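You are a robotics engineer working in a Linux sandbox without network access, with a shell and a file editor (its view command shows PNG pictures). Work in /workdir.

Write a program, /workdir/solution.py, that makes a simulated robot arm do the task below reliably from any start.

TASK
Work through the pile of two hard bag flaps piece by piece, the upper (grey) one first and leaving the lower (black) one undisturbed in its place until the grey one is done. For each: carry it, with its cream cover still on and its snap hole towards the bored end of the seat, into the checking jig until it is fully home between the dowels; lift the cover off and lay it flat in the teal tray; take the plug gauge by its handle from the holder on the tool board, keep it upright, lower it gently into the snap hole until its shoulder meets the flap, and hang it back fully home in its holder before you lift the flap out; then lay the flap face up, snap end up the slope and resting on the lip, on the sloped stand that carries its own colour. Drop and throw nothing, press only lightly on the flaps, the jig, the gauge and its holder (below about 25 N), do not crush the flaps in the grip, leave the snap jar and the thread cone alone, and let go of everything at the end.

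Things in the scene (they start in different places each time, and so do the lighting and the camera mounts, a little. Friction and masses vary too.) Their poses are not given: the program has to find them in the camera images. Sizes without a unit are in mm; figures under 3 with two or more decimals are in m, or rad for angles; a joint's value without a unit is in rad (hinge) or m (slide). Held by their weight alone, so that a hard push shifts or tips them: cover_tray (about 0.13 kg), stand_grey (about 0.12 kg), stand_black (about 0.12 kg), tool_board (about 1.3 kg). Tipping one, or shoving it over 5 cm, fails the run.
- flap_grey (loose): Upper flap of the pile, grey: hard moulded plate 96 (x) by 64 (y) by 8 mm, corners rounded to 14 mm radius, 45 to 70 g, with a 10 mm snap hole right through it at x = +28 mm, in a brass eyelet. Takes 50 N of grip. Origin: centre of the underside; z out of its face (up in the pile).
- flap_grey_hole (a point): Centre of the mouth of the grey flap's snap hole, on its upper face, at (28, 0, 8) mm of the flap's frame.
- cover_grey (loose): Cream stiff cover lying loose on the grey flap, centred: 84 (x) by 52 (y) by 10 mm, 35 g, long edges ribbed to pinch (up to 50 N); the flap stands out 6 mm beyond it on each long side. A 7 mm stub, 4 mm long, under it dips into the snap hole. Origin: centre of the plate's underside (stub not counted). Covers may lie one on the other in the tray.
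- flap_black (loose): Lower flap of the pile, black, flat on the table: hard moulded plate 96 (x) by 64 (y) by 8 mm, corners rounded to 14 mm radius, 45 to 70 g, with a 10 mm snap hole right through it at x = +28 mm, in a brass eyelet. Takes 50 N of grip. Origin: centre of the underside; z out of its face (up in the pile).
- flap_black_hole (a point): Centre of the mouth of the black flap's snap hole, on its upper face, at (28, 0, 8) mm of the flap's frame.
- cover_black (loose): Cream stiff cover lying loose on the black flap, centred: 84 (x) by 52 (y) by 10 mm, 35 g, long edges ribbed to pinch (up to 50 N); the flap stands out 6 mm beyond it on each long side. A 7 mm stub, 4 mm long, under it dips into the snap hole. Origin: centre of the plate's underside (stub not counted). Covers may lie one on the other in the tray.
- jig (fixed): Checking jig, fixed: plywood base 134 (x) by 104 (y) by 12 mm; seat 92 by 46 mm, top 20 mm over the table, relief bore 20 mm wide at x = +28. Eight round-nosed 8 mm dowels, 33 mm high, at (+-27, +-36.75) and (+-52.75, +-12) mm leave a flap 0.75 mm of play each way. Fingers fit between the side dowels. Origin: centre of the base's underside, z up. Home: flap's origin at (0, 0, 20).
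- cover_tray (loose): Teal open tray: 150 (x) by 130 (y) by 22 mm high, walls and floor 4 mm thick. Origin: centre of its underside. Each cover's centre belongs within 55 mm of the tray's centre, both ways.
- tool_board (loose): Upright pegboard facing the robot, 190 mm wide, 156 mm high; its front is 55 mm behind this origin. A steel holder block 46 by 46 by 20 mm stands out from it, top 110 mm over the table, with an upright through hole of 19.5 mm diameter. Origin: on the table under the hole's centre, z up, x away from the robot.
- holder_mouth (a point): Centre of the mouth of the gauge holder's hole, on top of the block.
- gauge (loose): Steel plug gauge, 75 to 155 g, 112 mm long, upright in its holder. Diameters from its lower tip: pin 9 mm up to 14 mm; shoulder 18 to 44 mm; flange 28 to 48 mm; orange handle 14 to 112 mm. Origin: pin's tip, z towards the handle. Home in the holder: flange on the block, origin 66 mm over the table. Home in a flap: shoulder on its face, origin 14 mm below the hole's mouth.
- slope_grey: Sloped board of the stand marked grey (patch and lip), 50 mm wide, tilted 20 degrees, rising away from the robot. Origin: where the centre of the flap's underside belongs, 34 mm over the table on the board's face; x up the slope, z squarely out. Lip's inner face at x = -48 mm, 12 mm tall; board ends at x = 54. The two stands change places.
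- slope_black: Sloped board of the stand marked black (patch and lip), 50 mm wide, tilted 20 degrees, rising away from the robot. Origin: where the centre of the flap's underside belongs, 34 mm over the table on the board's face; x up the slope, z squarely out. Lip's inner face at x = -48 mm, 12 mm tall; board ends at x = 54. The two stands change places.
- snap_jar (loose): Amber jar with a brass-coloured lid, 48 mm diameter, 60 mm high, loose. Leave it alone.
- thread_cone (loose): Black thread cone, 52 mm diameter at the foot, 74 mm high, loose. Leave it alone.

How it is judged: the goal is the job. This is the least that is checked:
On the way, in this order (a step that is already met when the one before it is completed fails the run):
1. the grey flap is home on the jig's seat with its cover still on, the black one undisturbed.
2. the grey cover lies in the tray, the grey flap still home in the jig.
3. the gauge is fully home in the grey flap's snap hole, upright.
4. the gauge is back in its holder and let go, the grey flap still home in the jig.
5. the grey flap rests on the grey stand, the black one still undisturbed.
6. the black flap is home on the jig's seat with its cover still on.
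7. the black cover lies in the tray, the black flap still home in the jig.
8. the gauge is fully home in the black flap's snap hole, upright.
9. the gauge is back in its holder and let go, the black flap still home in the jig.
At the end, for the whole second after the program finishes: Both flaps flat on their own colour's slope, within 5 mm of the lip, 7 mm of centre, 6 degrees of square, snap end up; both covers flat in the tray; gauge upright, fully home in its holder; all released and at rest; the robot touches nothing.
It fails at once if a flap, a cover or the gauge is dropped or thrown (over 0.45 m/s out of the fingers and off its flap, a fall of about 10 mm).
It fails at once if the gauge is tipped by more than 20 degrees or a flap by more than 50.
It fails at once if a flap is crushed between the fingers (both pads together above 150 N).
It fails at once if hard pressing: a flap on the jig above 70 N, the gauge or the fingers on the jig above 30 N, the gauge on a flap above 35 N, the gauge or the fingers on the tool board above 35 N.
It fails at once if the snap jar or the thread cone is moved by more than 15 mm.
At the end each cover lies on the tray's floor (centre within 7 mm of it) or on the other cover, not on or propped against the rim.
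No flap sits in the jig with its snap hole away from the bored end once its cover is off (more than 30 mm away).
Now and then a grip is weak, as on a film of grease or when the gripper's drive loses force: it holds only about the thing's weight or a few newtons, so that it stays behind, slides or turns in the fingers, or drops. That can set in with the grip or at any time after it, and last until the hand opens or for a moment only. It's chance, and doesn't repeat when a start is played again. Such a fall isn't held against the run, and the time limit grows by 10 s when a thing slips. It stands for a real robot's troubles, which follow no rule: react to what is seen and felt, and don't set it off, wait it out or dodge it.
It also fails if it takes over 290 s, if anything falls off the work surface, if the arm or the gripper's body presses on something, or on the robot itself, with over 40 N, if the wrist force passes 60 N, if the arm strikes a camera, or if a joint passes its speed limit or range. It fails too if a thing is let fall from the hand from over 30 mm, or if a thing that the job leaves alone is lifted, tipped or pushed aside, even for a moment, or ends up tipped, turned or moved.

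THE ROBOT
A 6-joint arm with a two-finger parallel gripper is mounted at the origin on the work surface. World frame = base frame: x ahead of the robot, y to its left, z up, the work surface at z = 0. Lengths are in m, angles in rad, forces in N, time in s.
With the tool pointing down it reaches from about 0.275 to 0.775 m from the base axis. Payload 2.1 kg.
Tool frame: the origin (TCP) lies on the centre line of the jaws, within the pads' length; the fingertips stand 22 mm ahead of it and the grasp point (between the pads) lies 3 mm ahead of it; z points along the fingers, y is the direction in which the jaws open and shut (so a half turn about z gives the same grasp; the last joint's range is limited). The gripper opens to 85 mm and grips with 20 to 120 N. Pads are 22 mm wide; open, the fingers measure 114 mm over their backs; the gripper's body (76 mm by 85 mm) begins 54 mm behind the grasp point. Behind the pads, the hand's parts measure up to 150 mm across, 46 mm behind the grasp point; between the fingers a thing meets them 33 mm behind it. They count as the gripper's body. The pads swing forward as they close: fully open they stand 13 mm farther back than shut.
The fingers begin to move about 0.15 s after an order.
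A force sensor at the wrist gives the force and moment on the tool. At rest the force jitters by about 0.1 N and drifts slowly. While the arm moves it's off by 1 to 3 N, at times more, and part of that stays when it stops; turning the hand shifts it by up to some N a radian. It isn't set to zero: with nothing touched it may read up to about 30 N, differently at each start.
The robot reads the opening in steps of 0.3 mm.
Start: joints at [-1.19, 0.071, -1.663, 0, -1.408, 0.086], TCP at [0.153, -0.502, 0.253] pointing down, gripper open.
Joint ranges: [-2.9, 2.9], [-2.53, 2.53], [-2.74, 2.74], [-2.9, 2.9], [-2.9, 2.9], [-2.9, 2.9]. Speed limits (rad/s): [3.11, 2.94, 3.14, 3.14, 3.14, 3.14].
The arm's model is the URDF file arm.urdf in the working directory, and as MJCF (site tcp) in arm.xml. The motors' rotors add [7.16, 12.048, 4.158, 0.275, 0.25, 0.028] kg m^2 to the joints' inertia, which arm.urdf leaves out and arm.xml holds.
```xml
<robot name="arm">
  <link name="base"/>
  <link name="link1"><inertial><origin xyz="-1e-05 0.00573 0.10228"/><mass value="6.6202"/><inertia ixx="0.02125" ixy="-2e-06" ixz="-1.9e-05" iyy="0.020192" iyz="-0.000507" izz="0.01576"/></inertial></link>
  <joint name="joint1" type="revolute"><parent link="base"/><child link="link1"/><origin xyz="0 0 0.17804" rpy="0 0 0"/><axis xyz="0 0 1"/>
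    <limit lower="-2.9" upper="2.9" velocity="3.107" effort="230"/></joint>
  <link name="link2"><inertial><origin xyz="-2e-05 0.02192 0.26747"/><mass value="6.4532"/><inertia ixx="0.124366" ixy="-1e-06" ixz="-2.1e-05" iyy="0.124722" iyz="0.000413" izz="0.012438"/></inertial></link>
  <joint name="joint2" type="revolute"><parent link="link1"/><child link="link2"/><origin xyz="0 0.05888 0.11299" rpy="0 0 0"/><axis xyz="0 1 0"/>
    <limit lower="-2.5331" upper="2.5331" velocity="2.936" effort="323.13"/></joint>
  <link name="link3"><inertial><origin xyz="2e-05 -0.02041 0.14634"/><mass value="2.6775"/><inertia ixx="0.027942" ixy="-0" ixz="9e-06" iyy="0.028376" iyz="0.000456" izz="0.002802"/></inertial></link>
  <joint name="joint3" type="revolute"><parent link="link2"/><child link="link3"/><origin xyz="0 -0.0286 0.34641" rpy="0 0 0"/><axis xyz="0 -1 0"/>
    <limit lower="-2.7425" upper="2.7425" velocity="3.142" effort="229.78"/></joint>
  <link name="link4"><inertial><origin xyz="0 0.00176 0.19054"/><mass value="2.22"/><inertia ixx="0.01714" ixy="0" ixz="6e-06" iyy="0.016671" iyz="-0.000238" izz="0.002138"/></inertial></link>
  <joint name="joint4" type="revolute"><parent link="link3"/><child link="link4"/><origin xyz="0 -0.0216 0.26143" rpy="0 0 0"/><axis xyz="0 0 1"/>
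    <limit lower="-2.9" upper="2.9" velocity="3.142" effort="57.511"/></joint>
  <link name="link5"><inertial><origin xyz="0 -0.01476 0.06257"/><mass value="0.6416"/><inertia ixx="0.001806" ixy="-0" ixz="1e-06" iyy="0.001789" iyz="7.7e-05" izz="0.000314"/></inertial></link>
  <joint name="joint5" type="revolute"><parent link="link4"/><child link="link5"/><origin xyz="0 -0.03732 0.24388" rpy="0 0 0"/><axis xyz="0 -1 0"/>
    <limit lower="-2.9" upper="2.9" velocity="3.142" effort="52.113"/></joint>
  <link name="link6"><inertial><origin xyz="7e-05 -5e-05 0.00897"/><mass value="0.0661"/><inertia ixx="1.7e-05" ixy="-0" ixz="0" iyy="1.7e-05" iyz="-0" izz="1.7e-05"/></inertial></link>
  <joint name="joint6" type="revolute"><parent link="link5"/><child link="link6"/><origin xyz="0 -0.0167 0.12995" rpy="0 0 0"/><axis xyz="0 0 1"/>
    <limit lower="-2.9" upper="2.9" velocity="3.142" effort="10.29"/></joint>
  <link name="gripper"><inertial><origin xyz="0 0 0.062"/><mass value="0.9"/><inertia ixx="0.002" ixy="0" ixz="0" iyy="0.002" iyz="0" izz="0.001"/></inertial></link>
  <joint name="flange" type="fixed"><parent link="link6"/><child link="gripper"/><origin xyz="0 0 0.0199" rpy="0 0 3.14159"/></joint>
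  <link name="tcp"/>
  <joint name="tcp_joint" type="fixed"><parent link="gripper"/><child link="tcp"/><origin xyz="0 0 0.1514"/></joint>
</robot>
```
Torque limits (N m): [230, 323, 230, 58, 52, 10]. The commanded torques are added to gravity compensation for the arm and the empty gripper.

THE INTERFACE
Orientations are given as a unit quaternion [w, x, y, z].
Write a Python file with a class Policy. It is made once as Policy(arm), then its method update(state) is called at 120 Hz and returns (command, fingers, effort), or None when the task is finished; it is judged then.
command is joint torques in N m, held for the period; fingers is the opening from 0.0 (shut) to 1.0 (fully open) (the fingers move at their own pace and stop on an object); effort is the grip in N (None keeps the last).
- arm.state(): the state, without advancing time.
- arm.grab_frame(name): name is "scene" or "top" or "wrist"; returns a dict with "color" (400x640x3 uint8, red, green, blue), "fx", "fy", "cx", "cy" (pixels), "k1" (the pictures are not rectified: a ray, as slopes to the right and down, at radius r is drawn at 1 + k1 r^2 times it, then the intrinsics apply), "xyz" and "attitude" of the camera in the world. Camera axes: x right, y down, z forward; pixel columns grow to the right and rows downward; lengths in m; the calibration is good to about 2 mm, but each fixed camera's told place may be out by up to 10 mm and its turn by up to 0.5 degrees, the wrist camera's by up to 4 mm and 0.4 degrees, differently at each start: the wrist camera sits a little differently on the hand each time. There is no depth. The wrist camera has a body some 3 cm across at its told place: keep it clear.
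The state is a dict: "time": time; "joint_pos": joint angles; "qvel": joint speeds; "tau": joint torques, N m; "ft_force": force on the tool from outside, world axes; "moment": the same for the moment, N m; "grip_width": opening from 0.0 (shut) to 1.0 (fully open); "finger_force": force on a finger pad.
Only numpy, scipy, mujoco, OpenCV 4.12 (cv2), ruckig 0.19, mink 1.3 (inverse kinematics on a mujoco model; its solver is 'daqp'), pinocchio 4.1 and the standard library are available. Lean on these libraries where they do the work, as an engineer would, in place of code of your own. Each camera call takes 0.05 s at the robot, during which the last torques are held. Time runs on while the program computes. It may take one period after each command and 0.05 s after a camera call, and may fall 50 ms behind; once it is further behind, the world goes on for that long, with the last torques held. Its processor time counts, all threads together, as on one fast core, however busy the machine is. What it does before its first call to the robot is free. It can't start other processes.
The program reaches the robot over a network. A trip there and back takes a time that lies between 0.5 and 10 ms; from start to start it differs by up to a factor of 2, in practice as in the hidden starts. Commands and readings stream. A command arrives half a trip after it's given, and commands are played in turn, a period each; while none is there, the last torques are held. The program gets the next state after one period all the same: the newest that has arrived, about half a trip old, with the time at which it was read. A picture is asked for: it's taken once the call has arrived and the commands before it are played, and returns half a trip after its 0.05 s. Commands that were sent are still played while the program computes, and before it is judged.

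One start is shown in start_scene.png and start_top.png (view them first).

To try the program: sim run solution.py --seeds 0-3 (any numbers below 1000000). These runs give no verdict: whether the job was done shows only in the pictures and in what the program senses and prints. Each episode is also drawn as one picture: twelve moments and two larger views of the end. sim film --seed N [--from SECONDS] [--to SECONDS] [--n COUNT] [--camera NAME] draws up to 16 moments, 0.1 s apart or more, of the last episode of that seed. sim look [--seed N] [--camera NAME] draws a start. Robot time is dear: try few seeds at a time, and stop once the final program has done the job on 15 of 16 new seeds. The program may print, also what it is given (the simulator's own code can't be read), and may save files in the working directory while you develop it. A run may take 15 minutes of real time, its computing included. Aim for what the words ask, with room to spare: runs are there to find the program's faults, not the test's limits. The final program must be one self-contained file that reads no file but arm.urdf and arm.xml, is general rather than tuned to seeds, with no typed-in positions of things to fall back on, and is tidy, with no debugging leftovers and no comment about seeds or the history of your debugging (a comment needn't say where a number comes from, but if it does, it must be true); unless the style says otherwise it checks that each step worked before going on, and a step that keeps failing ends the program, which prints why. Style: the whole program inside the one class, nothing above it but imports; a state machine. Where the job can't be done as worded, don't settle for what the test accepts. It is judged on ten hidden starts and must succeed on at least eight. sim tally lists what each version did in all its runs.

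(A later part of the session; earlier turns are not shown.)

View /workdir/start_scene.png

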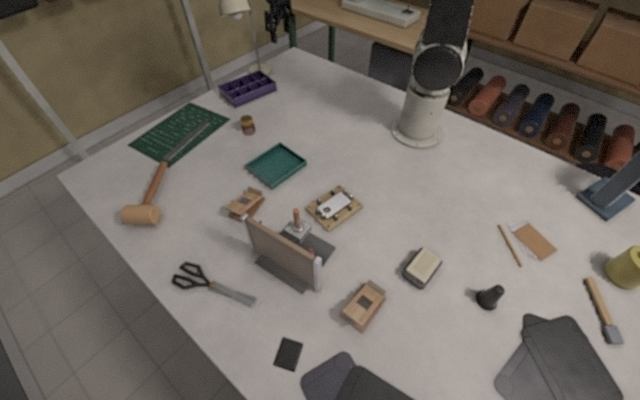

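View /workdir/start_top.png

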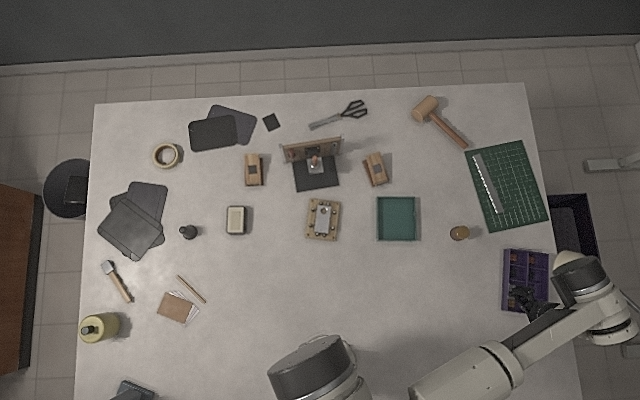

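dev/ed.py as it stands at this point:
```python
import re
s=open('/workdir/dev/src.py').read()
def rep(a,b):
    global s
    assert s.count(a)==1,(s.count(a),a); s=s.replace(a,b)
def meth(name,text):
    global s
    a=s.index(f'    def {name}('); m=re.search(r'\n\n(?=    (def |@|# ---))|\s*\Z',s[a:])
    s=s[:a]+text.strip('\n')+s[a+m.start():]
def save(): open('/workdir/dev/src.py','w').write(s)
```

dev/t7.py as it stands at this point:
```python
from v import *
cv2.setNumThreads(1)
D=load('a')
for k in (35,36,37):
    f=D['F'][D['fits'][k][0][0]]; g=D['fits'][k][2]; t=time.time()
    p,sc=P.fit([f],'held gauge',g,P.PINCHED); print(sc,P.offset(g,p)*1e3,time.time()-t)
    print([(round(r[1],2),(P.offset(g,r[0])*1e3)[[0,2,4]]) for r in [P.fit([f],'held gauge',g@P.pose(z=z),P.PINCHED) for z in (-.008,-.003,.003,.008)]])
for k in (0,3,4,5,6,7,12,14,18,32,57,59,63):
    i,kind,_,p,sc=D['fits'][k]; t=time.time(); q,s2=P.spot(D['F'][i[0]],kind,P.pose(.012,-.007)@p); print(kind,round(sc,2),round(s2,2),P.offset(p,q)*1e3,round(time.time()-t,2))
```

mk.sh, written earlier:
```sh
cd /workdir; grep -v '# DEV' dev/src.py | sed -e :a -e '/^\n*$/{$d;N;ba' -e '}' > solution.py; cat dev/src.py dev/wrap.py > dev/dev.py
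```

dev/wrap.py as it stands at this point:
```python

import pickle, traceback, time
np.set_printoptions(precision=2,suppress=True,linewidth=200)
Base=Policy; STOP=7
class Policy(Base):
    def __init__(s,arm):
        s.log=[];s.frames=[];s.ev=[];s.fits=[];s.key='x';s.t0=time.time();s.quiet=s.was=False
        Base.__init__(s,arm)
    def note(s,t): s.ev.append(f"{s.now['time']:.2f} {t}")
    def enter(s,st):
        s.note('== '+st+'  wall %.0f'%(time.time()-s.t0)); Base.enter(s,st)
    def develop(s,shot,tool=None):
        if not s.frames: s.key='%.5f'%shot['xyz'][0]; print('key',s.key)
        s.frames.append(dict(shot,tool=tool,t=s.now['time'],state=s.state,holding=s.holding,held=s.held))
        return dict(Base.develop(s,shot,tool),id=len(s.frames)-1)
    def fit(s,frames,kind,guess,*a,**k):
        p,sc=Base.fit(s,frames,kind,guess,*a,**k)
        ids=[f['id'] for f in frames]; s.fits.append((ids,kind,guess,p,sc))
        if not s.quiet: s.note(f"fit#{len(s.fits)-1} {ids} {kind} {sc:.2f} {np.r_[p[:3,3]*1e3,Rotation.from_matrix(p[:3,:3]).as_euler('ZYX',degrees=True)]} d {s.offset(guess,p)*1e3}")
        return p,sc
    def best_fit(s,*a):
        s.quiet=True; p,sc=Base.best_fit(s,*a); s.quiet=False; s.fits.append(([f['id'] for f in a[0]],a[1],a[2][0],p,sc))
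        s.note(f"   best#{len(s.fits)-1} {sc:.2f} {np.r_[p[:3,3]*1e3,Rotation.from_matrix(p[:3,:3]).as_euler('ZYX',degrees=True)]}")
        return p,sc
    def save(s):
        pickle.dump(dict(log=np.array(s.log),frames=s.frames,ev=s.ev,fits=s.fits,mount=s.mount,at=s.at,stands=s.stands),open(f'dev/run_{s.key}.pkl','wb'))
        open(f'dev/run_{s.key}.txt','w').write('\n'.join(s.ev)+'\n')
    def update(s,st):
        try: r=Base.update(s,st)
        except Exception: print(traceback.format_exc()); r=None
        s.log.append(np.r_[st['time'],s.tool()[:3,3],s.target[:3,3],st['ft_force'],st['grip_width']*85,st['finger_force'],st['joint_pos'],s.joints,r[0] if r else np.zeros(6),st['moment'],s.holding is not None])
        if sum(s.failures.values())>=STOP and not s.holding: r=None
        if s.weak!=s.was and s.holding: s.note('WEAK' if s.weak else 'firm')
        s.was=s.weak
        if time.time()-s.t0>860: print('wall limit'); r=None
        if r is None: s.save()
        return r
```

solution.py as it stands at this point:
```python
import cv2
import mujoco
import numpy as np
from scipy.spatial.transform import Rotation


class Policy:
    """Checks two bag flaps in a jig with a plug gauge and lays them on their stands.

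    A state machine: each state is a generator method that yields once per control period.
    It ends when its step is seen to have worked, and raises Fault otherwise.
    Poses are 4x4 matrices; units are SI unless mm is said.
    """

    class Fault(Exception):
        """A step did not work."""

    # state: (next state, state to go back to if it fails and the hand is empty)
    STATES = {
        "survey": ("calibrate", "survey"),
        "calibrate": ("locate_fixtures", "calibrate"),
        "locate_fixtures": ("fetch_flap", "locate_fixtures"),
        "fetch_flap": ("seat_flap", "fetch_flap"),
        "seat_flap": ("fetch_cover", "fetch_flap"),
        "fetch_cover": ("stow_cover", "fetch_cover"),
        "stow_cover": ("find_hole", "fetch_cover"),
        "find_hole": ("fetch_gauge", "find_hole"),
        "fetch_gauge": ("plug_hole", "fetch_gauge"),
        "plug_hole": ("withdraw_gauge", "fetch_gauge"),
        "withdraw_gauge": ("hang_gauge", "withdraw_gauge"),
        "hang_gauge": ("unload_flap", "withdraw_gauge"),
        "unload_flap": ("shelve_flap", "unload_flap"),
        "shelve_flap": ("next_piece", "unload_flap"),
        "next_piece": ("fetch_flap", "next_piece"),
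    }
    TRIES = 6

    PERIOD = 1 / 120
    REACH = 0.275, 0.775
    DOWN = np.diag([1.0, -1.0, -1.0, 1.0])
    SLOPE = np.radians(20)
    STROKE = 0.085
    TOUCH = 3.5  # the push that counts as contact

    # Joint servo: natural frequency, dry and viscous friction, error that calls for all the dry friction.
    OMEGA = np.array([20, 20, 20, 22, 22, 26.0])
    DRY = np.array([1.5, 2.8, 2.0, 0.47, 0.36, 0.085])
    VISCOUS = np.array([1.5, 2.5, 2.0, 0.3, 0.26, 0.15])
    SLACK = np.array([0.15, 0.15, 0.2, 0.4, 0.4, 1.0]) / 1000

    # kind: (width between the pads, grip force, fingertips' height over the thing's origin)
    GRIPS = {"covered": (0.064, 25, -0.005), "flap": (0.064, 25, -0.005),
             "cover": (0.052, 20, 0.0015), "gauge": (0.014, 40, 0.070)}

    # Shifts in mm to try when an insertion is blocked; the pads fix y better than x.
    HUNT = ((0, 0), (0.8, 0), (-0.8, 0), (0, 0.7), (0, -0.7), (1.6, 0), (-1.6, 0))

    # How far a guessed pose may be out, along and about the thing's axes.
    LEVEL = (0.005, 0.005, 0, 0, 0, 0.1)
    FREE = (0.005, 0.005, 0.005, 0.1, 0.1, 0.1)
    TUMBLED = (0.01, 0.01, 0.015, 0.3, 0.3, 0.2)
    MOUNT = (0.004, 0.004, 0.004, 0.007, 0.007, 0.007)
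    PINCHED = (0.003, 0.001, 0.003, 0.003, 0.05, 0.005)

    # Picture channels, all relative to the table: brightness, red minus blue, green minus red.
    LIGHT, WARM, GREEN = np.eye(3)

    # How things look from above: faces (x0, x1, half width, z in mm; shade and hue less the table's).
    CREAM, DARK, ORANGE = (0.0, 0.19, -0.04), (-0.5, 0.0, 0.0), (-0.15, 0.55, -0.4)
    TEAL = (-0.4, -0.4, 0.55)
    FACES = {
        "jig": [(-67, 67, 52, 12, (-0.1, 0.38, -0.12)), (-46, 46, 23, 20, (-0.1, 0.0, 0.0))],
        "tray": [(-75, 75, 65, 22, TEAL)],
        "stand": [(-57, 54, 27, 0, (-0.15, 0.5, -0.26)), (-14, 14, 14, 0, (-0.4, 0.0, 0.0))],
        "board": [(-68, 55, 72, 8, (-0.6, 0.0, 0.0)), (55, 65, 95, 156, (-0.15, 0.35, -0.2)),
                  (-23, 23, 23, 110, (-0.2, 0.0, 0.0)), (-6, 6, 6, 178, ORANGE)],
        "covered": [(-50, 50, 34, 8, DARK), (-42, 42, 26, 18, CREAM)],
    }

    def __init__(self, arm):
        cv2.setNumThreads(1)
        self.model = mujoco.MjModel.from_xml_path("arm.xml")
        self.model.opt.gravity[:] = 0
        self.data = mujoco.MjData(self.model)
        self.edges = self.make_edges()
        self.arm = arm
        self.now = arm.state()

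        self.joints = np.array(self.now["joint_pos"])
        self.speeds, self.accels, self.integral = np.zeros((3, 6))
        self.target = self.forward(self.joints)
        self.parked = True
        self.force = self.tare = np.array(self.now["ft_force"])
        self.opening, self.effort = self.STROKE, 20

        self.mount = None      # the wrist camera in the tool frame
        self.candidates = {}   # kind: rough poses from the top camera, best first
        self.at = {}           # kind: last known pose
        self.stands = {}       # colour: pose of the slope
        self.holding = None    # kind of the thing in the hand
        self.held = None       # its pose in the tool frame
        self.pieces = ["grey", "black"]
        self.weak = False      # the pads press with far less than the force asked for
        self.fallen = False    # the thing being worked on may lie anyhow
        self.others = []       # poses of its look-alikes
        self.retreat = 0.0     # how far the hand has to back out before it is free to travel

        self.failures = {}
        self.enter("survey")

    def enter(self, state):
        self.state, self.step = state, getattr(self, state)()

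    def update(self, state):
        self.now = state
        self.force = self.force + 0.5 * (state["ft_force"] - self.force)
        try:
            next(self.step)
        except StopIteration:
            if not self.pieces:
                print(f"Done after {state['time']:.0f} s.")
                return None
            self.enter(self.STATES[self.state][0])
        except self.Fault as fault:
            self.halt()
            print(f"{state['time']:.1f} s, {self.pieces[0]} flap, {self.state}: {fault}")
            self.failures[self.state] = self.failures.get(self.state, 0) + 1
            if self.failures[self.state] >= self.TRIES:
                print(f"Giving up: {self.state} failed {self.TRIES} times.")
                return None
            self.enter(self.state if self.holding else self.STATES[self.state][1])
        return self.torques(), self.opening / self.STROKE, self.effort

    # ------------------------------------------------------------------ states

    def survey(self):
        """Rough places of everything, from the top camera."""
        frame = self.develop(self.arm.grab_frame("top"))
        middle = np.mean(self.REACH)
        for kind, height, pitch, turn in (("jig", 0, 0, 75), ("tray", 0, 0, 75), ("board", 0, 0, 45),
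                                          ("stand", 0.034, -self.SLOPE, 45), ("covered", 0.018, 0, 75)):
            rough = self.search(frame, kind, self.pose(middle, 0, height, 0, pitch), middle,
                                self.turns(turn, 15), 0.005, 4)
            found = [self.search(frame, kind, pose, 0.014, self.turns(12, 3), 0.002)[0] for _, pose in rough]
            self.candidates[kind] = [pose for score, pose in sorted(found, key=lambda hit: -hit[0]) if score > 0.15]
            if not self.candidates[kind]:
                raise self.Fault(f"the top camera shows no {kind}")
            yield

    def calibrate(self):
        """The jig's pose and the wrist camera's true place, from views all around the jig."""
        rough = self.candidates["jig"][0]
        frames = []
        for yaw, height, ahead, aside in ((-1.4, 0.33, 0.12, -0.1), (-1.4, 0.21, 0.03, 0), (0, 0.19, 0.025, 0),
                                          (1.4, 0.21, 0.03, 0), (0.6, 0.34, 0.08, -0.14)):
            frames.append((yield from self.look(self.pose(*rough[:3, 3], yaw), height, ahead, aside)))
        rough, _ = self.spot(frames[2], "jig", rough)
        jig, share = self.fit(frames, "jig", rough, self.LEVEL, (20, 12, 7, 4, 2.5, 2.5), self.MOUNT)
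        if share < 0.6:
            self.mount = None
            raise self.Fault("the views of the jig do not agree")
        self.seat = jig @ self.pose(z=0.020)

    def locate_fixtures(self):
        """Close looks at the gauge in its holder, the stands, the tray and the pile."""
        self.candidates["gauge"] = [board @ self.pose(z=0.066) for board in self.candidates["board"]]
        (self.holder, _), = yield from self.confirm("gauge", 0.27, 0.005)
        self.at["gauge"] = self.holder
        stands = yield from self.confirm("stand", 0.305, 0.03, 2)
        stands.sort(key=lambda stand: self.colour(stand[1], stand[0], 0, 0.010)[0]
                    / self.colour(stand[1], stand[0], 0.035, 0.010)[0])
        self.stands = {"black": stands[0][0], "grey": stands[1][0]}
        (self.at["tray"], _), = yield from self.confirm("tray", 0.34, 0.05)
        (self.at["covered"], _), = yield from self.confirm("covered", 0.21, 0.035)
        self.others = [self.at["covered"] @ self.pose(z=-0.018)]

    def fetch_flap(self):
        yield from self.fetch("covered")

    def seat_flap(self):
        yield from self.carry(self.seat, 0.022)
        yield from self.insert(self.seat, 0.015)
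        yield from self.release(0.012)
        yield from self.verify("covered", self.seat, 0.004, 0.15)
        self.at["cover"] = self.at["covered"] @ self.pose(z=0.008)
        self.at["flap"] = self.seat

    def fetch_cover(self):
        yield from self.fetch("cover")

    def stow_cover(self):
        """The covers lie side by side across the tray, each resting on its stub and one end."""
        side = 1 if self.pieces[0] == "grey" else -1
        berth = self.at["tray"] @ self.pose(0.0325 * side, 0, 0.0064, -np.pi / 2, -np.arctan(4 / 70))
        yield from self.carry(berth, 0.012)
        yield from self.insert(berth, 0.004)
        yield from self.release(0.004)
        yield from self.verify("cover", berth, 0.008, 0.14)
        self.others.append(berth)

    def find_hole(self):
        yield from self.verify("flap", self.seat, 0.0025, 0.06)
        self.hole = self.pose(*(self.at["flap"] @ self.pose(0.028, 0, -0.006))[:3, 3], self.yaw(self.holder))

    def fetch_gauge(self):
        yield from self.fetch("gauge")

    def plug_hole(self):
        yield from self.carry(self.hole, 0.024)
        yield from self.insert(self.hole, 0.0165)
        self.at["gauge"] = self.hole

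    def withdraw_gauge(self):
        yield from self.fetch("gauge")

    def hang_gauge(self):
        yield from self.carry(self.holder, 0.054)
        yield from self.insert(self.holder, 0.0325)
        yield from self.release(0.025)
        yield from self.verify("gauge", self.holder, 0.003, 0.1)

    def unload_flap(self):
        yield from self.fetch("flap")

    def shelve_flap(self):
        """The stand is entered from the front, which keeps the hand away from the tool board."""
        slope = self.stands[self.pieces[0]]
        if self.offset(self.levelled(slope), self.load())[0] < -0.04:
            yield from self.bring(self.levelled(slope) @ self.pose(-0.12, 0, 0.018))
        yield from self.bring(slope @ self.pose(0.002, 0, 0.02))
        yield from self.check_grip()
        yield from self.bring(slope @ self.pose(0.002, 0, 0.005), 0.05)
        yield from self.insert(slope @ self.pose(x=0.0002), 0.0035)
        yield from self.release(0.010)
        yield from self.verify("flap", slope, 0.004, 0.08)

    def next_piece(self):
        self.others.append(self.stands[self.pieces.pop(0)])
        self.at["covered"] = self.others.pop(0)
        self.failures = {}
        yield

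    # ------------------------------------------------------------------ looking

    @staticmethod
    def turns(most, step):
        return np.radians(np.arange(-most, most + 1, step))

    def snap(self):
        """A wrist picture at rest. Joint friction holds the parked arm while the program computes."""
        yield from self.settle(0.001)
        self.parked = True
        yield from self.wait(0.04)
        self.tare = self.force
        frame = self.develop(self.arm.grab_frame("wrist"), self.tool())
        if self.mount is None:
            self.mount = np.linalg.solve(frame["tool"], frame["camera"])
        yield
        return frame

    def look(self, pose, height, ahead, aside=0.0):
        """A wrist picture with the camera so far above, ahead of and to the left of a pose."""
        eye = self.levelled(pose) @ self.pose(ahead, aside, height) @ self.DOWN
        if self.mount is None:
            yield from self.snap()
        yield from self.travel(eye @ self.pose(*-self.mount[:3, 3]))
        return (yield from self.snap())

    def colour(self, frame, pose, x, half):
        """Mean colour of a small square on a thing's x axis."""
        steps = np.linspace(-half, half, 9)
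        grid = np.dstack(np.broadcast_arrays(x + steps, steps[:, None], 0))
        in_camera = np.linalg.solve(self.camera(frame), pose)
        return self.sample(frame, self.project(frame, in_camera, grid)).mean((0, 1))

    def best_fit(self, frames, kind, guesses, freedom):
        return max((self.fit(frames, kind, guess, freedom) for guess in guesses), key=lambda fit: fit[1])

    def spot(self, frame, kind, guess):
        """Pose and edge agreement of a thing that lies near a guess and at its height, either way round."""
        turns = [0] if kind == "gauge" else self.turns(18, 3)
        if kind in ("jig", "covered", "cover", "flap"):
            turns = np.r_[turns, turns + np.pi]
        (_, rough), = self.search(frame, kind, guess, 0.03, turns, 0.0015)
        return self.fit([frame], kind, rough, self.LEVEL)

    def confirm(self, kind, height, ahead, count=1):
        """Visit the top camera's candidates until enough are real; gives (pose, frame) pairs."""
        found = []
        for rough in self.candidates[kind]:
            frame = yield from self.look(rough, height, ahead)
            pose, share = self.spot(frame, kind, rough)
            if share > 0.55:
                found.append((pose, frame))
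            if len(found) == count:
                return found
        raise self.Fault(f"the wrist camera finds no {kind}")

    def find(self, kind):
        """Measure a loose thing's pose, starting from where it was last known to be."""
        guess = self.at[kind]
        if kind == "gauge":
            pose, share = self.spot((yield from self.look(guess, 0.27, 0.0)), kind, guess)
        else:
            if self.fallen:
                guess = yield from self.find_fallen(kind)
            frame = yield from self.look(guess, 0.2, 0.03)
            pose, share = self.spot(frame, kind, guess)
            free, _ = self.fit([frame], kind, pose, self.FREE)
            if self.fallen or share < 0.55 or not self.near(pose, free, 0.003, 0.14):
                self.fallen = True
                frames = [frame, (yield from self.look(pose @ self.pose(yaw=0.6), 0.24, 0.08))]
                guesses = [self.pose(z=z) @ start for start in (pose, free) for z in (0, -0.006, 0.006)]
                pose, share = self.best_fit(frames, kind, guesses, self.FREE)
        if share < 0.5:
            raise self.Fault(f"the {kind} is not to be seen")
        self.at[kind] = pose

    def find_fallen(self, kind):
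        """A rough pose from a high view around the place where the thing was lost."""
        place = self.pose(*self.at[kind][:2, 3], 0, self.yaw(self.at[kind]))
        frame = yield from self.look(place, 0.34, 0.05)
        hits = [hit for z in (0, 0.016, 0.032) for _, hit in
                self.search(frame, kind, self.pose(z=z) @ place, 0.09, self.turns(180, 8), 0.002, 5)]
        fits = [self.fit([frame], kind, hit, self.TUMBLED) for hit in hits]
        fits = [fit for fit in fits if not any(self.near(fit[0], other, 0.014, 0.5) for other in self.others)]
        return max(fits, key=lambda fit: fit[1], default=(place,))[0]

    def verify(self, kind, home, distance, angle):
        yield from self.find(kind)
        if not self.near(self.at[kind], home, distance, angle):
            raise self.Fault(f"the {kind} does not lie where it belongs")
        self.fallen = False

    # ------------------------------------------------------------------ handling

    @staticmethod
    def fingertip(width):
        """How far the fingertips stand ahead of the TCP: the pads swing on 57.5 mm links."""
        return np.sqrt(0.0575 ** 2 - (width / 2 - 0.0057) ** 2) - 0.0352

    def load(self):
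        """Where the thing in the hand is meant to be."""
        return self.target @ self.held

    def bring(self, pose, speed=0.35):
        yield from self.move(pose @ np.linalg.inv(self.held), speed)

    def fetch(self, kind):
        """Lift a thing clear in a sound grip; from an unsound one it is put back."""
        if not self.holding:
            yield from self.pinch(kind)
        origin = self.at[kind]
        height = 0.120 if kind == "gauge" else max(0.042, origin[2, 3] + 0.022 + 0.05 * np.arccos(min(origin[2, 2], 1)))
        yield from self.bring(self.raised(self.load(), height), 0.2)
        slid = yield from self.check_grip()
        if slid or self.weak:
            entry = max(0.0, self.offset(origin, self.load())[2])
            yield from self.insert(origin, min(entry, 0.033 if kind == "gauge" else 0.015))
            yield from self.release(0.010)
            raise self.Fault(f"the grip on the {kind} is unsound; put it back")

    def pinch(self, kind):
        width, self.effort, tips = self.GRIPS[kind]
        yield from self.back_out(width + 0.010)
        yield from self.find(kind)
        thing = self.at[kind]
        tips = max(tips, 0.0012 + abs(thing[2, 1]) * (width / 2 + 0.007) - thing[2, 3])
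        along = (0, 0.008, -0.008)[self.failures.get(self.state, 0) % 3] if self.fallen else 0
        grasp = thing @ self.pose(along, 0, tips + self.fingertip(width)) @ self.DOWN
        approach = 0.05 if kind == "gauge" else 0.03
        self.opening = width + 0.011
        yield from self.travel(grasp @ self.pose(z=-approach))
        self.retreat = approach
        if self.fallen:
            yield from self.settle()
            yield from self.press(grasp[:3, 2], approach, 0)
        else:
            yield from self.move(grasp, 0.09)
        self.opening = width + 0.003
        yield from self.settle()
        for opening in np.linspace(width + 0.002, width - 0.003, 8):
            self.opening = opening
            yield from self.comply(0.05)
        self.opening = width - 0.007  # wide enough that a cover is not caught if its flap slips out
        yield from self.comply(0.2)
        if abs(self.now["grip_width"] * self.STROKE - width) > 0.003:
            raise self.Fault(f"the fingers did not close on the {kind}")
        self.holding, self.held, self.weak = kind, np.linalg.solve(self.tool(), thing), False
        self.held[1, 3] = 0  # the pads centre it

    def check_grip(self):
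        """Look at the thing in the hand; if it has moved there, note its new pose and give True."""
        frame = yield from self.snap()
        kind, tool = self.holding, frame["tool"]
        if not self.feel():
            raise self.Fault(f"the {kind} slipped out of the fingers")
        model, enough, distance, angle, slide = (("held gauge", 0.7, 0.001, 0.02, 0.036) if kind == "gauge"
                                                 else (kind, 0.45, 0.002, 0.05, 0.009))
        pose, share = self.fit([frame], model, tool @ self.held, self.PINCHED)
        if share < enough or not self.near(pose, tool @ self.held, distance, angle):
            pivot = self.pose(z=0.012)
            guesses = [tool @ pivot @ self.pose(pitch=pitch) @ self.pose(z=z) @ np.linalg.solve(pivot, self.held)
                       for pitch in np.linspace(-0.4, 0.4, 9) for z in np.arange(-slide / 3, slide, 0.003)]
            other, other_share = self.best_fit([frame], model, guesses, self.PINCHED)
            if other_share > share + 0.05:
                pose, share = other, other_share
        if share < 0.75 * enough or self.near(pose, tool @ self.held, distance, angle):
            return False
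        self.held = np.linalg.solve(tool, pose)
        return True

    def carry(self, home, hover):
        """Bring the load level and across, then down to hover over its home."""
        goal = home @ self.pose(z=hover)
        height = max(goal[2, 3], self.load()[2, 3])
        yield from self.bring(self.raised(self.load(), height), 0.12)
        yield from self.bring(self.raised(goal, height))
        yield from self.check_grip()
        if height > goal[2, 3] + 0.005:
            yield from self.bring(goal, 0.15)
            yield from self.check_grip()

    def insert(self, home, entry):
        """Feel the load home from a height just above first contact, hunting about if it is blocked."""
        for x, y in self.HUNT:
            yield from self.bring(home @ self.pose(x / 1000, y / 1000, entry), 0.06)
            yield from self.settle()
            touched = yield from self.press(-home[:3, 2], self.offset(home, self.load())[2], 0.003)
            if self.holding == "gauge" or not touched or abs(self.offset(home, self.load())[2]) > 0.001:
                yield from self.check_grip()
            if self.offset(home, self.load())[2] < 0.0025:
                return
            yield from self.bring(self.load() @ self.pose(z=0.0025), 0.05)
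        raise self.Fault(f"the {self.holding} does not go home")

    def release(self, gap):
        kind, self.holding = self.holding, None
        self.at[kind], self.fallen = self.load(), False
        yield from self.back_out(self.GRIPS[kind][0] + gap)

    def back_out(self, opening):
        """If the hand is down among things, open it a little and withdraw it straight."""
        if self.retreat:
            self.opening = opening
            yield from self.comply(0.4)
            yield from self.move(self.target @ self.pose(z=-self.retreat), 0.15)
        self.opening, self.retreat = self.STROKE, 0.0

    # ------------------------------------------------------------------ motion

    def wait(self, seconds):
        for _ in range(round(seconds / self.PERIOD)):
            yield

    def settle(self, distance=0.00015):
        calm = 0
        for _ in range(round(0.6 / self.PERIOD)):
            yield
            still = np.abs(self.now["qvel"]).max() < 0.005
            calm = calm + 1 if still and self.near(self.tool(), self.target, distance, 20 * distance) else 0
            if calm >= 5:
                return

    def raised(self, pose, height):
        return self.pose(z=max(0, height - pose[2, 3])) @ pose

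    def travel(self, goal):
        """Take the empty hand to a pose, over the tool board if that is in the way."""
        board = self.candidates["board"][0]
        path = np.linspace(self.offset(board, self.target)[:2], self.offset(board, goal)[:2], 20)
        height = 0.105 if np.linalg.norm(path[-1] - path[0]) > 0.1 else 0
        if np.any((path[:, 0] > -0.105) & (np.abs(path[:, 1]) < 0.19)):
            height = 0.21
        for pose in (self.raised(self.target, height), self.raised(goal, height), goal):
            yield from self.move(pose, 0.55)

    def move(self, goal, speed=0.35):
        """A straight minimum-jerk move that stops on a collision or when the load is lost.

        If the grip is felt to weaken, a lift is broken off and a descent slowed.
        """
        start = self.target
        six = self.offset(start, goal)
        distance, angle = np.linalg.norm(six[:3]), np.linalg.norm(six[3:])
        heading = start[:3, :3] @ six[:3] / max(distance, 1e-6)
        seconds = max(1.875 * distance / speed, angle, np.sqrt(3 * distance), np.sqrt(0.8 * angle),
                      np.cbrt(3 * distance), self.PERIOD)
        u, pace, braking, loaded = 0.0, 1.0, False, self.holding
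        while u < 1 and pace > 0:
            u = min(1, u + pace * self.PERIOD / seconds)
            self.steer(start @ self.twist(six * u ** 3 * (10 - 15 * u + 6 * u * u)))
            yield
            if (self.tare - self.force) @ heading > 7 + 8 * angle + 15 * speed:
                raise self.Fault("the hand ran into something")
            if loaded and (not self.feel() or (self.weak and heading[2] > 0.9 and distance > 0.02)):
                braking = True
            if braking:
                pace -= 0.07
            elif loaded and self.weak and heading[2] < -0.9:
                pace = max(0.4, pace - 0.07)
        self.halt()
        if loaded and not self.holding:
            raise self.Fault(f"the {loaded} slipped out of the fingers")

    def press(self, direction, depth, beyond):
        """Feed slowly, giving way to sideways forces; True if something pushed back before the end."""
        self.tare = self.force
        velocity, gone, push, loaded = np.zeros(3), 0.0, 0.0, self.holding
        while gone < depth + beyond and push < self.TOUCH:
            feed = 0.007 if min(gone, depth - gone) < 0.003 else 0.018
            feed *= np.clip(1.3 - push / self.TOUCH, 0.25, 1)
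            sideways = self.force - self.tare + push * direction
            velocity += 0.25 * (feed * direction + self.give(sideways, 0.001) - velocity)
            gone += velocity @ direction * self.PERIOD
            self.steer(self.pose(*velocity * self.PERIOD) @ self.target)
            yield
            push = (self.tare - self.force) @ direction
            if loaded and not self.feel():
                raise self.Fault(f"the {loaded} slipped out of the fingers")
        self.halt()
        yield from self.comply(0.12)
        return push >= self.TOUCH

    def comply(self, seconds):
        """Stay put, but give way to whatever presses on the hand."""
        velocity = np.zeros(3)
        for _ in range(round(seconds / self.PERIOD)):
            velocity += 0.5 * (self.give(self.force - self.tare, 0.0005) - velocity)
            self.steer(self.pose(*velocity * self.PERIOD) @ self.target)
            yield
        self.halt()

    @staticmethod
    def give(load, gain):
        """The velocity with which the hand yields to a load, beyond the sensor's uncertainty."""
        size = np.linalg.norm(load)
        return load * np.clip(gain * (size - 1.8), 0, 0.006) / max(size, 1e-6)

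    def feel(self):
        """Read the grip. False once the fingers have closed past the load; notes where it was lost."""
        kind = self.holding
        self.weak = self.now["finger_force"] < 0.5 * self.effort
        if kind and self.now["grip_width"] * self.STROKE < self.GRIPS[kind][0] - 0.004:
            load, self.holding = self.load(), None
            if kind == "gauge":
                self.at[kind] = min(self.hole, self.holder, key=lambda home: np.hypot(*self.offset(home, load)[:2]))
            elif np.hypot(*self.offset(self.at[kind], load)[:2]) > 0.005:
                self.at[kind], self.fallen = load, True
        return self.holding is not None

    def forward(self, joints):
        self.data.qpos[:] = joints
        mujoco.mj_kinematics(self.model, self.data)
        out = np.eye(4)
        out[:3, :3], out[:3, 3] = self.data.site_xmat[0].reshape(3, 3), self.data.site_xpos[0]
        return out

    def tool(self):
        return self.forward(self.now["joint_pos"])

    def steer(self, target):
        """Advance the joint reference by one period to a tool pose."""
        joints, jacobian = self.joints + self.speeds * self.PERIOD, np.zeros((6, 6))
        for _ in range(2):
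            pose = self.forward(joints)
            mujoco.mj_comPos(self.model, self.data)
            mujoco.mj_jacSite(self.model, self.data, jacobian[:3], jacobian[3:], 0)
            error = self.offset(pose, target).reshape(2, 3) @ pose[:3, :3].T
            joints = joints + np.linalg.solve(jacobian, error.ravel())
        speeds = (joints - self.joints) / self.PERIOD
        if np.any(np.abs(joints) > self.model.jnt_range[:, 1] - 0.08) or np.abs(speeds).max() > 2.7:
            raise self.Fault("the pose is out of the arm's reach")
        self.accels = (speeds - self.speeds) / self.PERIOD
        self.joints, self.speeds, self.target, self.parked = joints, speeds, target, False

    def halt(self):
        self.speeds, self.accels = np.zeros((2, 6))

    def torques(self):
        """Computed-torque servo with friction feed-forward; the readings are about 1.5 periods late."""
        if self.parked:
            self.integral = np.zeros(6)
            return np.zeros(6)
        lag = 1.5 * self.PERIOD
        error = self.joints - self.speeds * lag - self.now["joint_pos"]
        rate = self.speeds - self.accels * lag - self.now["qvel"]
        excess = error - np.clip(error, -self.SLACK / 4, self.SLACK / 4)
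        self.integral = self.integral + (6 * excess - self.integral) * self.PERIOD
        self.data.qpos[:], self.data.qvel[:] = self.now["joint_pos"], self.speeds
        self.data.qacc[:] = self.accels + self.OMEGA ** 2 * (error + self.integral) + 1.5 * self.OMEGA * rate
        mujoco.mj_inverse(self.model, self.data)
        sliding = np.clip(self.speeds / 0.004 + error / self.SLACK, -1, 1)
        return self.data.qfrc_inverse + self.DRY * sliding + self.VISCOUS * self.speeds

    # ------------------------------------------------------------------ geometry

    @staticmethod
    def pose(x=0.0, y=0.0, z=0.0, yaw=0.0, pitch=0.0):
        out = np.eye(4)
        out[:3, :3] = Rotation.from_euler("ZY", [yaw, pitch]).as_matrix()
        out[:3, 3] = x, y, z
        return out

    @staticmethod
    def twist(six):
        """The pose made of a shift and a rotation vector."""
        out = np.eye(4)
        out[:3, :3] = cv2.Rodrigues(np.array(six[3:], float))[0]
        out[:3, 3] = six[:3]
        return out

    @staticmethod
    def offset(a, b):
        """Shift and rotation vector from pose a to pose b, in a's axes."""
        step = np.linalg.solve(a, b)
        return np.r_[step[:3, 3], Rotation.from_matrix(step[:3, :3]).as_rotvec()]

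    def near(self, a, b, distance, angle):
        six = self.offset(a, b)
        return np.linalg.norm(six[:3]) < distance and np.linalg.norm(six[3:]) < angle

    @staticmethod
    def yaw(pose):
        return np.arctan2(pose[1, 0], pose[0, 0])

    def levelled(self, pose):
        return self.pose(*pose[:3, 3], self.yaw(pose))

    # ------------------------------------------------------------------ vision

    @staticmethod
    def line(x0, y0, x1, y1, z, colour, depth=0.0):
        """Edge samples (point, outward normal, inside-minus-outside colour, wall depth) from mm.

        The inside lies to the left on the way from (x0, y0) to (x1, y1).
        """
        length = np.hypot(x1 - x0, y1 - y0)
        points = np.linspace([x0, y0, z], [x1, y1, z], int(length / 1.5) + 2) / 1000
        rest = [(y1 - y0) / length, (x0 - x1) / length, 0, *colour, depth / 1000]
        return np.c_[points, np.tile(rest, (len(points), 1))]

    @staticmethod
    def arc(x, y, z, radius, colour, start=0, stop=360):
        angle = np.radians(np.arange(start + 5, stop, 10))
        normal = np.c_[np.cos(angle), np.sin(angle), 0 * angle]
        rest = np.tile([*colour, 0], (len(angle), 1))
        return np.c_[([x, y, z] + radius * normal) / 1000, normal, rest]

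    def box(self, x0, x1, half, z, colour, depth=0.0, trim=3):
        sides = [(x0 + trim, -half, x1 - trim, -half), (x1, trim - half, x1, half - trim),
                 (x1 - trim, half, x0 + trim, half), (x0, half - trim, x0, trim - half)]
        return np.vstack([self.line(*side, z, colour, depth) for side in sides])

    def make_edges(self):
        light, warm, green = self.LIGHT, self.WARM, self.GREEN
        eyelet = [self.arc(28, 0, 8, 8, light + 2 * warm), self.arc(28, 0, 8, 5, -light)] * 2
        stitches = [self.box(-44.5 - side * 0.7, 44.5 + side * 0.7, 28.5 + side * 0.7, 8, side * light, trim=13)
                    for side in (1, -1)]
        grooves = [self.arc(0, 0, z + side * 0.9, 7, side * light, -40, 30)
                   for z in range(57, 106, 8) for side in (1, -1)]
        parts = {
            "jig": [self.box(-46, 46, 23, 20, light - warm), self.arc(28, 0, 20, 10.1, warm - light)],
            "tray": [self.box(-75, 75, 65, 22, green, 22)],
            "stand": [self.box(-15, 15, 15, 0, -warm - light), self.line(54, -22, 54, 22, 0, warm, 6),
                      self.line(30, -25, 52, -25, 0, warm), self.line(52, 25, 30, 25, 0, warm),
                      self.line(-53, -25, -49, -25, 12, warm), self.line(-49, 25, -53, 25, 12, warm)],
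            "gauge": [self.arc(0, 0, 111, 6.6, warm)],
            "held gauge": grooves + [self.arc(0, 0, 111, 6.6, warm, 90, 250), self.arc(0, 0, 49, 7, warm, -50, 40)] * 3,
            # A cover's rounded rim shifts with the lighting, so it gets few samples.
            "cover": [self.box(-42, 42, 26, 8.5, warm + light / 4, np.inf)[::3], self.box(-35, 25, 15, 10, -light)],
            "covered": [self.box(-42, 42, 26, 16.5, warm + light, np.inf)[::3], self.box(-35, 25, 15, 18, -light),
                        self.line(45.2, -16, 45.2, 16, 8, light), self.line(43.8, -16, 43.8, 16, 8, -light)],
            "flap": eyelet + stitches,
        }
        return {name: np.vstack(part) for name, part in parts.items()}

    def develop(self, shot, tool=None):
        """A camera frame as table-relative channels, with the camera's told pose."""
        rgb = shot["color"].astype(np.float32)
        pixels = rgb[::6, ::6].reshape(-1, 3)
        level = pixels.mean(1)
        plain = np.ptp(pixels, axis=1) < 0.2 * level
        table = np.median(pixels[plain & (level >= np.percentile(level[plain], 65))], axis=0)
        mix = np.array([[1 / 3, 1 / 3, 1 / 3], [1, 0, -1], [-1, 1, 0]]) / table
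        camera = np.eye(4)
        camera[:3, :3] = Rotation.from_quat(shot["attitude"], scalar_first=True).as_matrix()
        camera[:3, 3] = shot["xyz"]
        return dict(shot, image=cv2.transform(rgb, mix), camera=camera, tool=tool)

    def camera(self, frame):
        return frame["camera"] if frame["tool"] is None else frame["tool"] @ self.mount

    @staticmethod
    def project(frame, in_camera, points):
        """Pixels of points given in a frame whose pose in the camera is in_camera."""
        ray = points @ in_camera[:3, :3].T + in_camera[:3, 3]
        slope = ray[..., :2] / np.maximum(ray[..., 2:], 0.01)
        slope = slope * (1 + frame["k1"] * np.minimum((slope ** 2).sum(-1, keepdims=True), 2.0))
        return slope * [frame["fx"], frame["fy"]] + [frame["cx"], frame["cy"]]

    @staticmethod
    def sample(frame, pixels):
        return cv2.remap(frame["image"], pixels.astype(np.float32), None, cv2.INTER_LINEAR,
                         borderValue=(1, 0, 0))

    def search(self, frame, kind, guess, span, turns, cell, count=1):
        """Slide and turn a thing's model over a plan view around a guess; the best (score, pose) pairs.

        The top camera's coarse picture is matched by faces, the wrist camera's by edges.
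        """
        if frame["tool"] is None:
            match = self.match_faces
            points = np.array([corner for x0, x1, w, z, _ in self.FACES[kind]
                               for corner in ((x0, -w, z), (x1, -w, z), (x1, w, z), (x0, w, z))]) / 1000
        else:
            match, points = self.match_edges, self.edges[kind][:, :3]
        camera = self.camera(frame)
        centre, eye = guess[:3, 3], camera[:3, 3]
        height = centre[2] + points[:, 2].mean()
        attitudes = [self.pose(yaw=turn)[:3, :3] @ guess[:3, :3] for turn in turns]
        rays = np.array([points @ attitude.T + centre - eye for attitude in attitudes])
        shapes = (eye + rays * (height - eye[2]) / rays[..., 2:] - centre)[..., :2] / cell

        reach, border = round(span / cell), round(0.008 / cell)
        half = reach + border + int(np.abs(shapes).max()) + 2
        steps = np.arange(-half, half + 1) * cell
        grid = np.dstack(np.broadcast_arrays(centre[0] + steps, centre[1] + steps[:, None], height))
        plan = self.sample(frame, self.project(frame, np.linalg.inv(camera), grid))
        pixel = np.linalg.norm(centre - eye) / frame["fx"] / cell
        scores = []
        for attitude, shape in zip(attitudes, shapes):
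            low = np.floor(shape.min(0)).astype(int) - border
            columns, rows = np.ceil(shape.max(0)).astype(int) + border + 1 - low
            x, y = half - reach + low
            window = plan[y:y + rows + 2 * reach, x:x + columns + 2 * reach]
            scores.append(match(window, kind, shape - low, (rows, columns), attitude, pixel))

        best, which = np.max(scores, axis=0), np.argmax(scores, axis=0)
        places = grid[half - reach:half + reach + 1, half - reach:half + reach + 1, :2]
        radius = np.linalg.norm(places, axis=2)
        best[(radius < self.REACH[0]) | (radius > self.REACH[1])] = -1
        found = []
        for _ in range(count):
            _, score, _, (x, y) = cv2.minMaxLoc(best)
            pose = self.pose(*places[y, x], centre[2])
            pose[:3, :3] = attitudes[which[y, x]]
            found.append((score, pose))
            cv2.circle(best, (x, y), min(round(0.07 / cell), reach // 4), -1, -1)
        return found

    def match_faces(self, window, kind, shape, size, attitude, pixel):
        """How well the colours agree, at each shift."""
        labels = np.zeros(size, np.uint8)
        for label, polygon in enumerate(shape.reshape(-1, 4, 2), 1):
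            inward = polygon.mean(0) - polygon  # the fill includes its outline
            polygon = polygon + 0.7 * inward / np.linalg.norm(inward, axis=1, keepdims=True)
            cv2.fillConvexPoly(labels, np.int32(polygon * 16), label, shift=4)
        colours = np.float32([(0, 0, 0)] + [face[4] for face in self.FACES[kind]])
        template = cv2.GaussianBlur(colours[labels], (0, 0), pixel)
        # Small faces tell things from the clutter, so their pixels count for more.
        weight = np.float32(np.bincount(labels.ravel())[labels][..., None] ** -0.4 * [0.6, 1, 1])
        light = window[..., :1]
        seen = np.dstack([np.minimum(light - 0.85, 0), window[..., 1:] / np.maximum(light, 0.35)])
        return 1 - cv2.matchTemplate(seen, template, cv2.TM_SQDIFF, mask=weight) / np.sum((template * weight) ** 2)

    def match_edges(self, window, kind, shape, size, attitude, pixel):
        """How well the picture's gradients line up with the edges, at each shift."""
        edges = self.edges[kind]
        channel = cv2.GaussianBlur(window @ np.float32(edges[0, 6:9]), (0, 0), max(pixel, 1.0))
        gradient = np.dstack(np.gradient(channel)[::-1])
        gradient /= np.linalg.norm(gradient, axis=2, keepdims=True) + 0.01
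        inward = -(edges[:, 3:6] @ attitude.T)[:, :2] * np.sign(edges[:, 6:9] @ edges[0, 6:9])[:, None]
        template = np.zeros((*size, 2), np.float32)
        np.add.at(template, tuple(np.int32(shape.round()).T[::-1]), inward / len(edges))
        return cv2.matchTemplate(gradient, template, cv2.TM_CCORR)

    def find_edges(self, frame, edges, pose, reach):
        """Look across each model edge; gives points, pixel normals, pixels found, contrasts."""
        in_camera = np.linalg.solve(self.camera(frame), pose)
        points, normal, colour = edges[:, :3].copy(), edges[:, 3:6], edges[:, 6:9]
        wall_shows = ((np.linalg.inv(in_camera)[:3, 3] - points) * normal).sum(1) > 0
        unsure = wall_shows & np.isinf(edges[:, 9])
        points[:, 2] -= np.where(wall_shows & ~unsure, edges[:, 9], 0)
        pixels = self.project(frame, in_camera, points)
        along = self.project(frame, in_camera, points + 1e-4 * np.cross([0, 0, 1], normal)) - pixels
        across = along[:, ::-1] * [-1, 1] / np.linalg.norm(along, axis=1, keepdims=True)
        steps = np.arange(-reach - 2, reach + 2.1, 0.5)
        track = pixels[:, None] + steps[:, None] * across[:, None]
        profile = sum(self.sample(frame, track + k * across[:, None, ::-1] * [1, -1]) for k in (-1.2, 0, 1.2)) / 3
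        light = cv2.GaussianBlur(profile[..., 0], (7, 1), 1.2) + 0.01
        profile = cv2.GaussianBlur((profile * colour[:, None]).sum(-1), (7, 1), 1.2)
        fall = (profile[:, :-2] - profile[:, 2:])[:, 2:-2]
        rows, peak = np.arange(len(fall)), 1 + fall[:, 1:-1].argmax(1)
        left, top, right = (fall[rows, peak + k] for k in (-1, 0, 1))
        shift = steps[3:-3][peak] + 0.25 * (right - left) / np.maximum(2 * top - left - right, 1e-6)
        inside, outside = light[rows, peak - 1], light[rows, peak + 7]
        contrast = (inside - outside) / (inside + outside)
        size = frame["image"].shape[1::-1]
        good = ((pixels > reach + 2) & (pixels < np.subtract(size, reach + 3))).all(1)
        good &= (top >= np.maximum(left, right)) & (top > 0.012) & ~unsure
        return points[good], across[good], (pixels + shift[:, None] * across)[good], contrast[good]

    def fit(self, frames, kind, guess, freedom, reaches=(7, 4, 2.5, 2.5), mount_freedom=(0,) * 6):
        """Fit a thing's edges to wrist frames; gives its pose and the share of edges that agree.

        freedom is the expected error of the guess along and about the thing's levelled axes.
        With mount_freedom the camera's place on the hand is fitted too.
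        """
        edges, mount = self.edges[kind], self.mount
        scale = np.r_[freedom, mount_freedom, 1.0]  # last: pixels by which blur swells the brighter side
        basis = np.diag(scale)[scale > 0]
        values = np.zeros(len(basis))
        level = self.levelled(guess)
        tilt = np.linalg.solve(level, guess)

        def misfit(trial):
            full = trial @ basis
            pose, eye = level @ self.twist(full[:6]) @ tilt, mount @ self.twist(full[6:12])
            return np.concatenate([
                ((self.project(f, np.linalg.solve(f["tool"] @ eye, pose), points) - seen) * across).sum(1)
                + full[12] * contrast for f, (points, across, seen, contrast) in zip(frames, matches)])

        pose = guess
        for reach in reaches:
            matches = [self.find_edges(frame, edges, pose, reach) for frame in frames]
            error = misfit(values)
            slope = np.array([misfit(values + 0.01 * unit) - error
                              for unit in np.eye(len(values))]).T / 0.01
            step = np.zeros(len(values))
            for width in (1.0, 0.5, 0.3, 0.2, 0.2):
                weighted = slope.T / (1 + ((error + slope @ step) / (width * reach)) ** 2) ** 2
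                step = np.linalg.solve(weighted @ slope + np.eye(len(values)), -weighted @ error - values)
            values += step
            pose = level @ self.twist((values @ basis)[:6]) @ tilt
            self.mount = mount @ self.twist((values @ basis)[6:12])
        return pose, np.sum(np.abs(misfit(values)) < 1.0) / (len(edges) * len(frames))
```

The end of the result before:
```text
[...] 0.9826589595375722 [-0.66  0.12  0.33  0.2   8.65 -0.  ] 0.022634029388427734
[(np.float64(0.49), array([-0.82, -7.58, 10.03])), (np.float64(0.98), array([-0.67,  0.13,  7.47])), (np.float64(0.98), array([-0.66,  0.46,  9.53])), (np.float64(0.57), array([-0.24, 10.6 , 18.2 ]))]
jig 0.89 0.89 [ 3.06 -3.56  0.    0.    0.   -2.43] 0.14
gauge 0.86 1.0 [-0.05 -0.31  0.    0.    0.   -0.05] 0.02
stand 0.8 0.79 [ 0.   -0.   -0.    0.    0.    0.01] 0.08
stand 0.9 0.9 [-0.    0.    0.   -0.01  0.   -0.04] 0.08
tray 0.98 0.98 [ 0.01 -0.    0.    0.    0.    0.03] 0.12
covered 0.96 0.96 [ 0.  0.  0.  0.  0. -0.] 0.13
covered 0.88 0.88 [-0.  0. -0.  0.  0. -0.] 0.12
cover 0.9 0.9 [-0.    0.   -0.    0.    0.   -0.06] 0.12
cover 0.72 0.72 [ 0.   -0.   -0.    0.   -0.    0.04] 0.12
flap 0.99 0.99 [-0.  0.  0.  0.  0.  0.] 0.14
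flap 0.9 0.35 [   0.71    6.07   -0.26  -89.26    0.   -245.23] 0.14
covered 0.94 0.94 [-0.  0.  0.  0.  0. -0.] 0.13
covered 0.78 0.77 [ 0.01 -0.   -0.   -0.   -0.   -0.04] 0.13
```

```bash
cd /workdir/dev; python3 - <<'E'
from ed import *
rep('"flap": eyelet + stitches,','"flap": eyelet + stitches + [self.box(-48, 48, 32, 6.5, -light - warm, 5, 13)[::2]],')
rep("        return self.fit([frame], kind, rough, self.LEVEL)\n","        return self.best_fit([frame], kind, (rough, guess), self.LEVEL)\n")
rep('0.7, 0.001, 0.02, 0.036','0.7, 0.002, 0.02, 0.036')
save()
s=open('wrap.py').read()
s=s.replace('s.note(f"   best#{len(s.fits)-1} ','s.note(f"best#{len(s.fits)-1} {s.fits[-1][0]} {a[1]} ')
open('wrap.py','w').write(s)
E
python3 t7.py | grep flap; sh mk.sh; cd ..; rm dev/run_0*; time sim run dev/dev.py --seeds 2-5
```

```text
flap 0.99 0.84 [-0.    0.    0.    0.    0.   -0.07] 0.14
flap 0.9 0.89 [-0.03 -0.01  0.01 -0.03  0.   -0.09] 0.14
seed 2: ran (99.53 s, 1.81 s of it while the program computed)
  peaks (forces smoothed over 0.04 s; joint_speed as a share of its limit): {'wrist_N': 25.57, 'joint_speed': 0.7}
  printed:
    key 0.26080
    22.5 s, grey flap, fetch_flap: the grip on the covered is unsound; put it back
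    51.5 s, grey flap, fetch_gauge: the grip on the gauge is unsound; put it back
    94.7 s, black flap, stow_cover: the hand ran into something
    95.4 s, black flap, stow_cover: the hand ran into something
    96.1 s, black flap, stow_cover: the hand ran into something
    96.8 s, black flap, stow_cover: the hand ran into something
    97.5 s, black flap, stow_cover: the hand ran into something
    98.2 s, black flap, stow_cover: the hand ran into something
    Giving up: stow_cover failed 6 times.
seed 3: ran (106.45 s, 2.78 s of it while the program computed)
  peaks (forces smoothed over 0.04 s; joint_speed as a share of its limit): {'wrist_N': 26.18, 'joint_speed': 0.63}
  printed:
    key 0.27336
    21.4 s, grey flap, fetch_flap: the grip on the covered is unsound; put it back
    28.6 s, grey flap, fetch_flap: the grip on the covered is unsound; put it back
    72.8 s, grey flap, unload_flap: the grip on the flap is unsound; put it back
    87.8 s, black flap, fetch_flap: the grip on the covered is unsound; put it back
    101.5 s, black flap, stow_cover: the hand ran into something
    102.3 s, black flap, stow_cover: the hand ran into something
    103.0 s, black flap, stow_cover: the hand ran into something
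    103.7 s, black flap, stow_cover: the hand ran into something
    104.4 s, black flap, stow_cover: the hand ran into something
    105.1 s, black flap, stow_cover: the hand ran into something
    Giving up: stow_cover failed 6 times.
seed 4: ran (89.19 s, 1.53 s of it while the program computed)
  peaks (forces smoothed over 0.04 s; joint_speed as a share of its limit): {'wrist_N': 25.55, 'joint_speed': 0.65}
  printed:
    key 0.24774
    21.8 s, grey flap, fetch_flap: the grip on the covered is unsound; put it back
    84.4 s, black flap, stow_cover: the hand ran into something
    85.1 s, black flap, stow_cover: the hand ran into something
    85.7 s, black flap, stow_cover: the hand ran into something
    86.5 s, black flap, stow_cover: the hand ran into something
    87.2 s, black flap, stow_cover: the hand ran into something
    87.9 s, black flap, stow_cover: the hand ran into something
    Giving up: stow_cover failed 6 times.
seed 5: ran (88.83 s, 1.13 s of it while the program computed)
  peaks (forces smoothed over 0.04 s; joint_speed as a share of its limit): {'wrist_N': 25.55, 'joint_speed': 0.64}
  printed:
    key 0.25789
    78.4 s, black flap, fetch_cover: the grip on the cover is unsound; put it back
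    84.0 s, black flap, stow_cover: the hand ran into something
    84.7 s, black flap, stow_cover: the hand ran into something
    85.4 s, black flap, stow_cover: the hand ran into something
    86.1 s, black flap, stow_cover: the hand ran into something
    86.8 s, black flap, stow_cover: the hand ran into something
    87.5 s, black flap, stow_cover: the hand ran into something
    Giving up: stow_cover failed 6 times.
seed 2 drawn, picture: /workdir/pics/film_35_2.png
seed 3 drawn, picture: /workdir/pics/film_35_3.png
seed 4 drawn, picture: /workdir/pics/film_35_4.png
seed 5 drawn, picture: /workdir/pics/film_35_5.png
4 run

real	7m41.562s
user	0m0.054s
sys	0m0.016s
```

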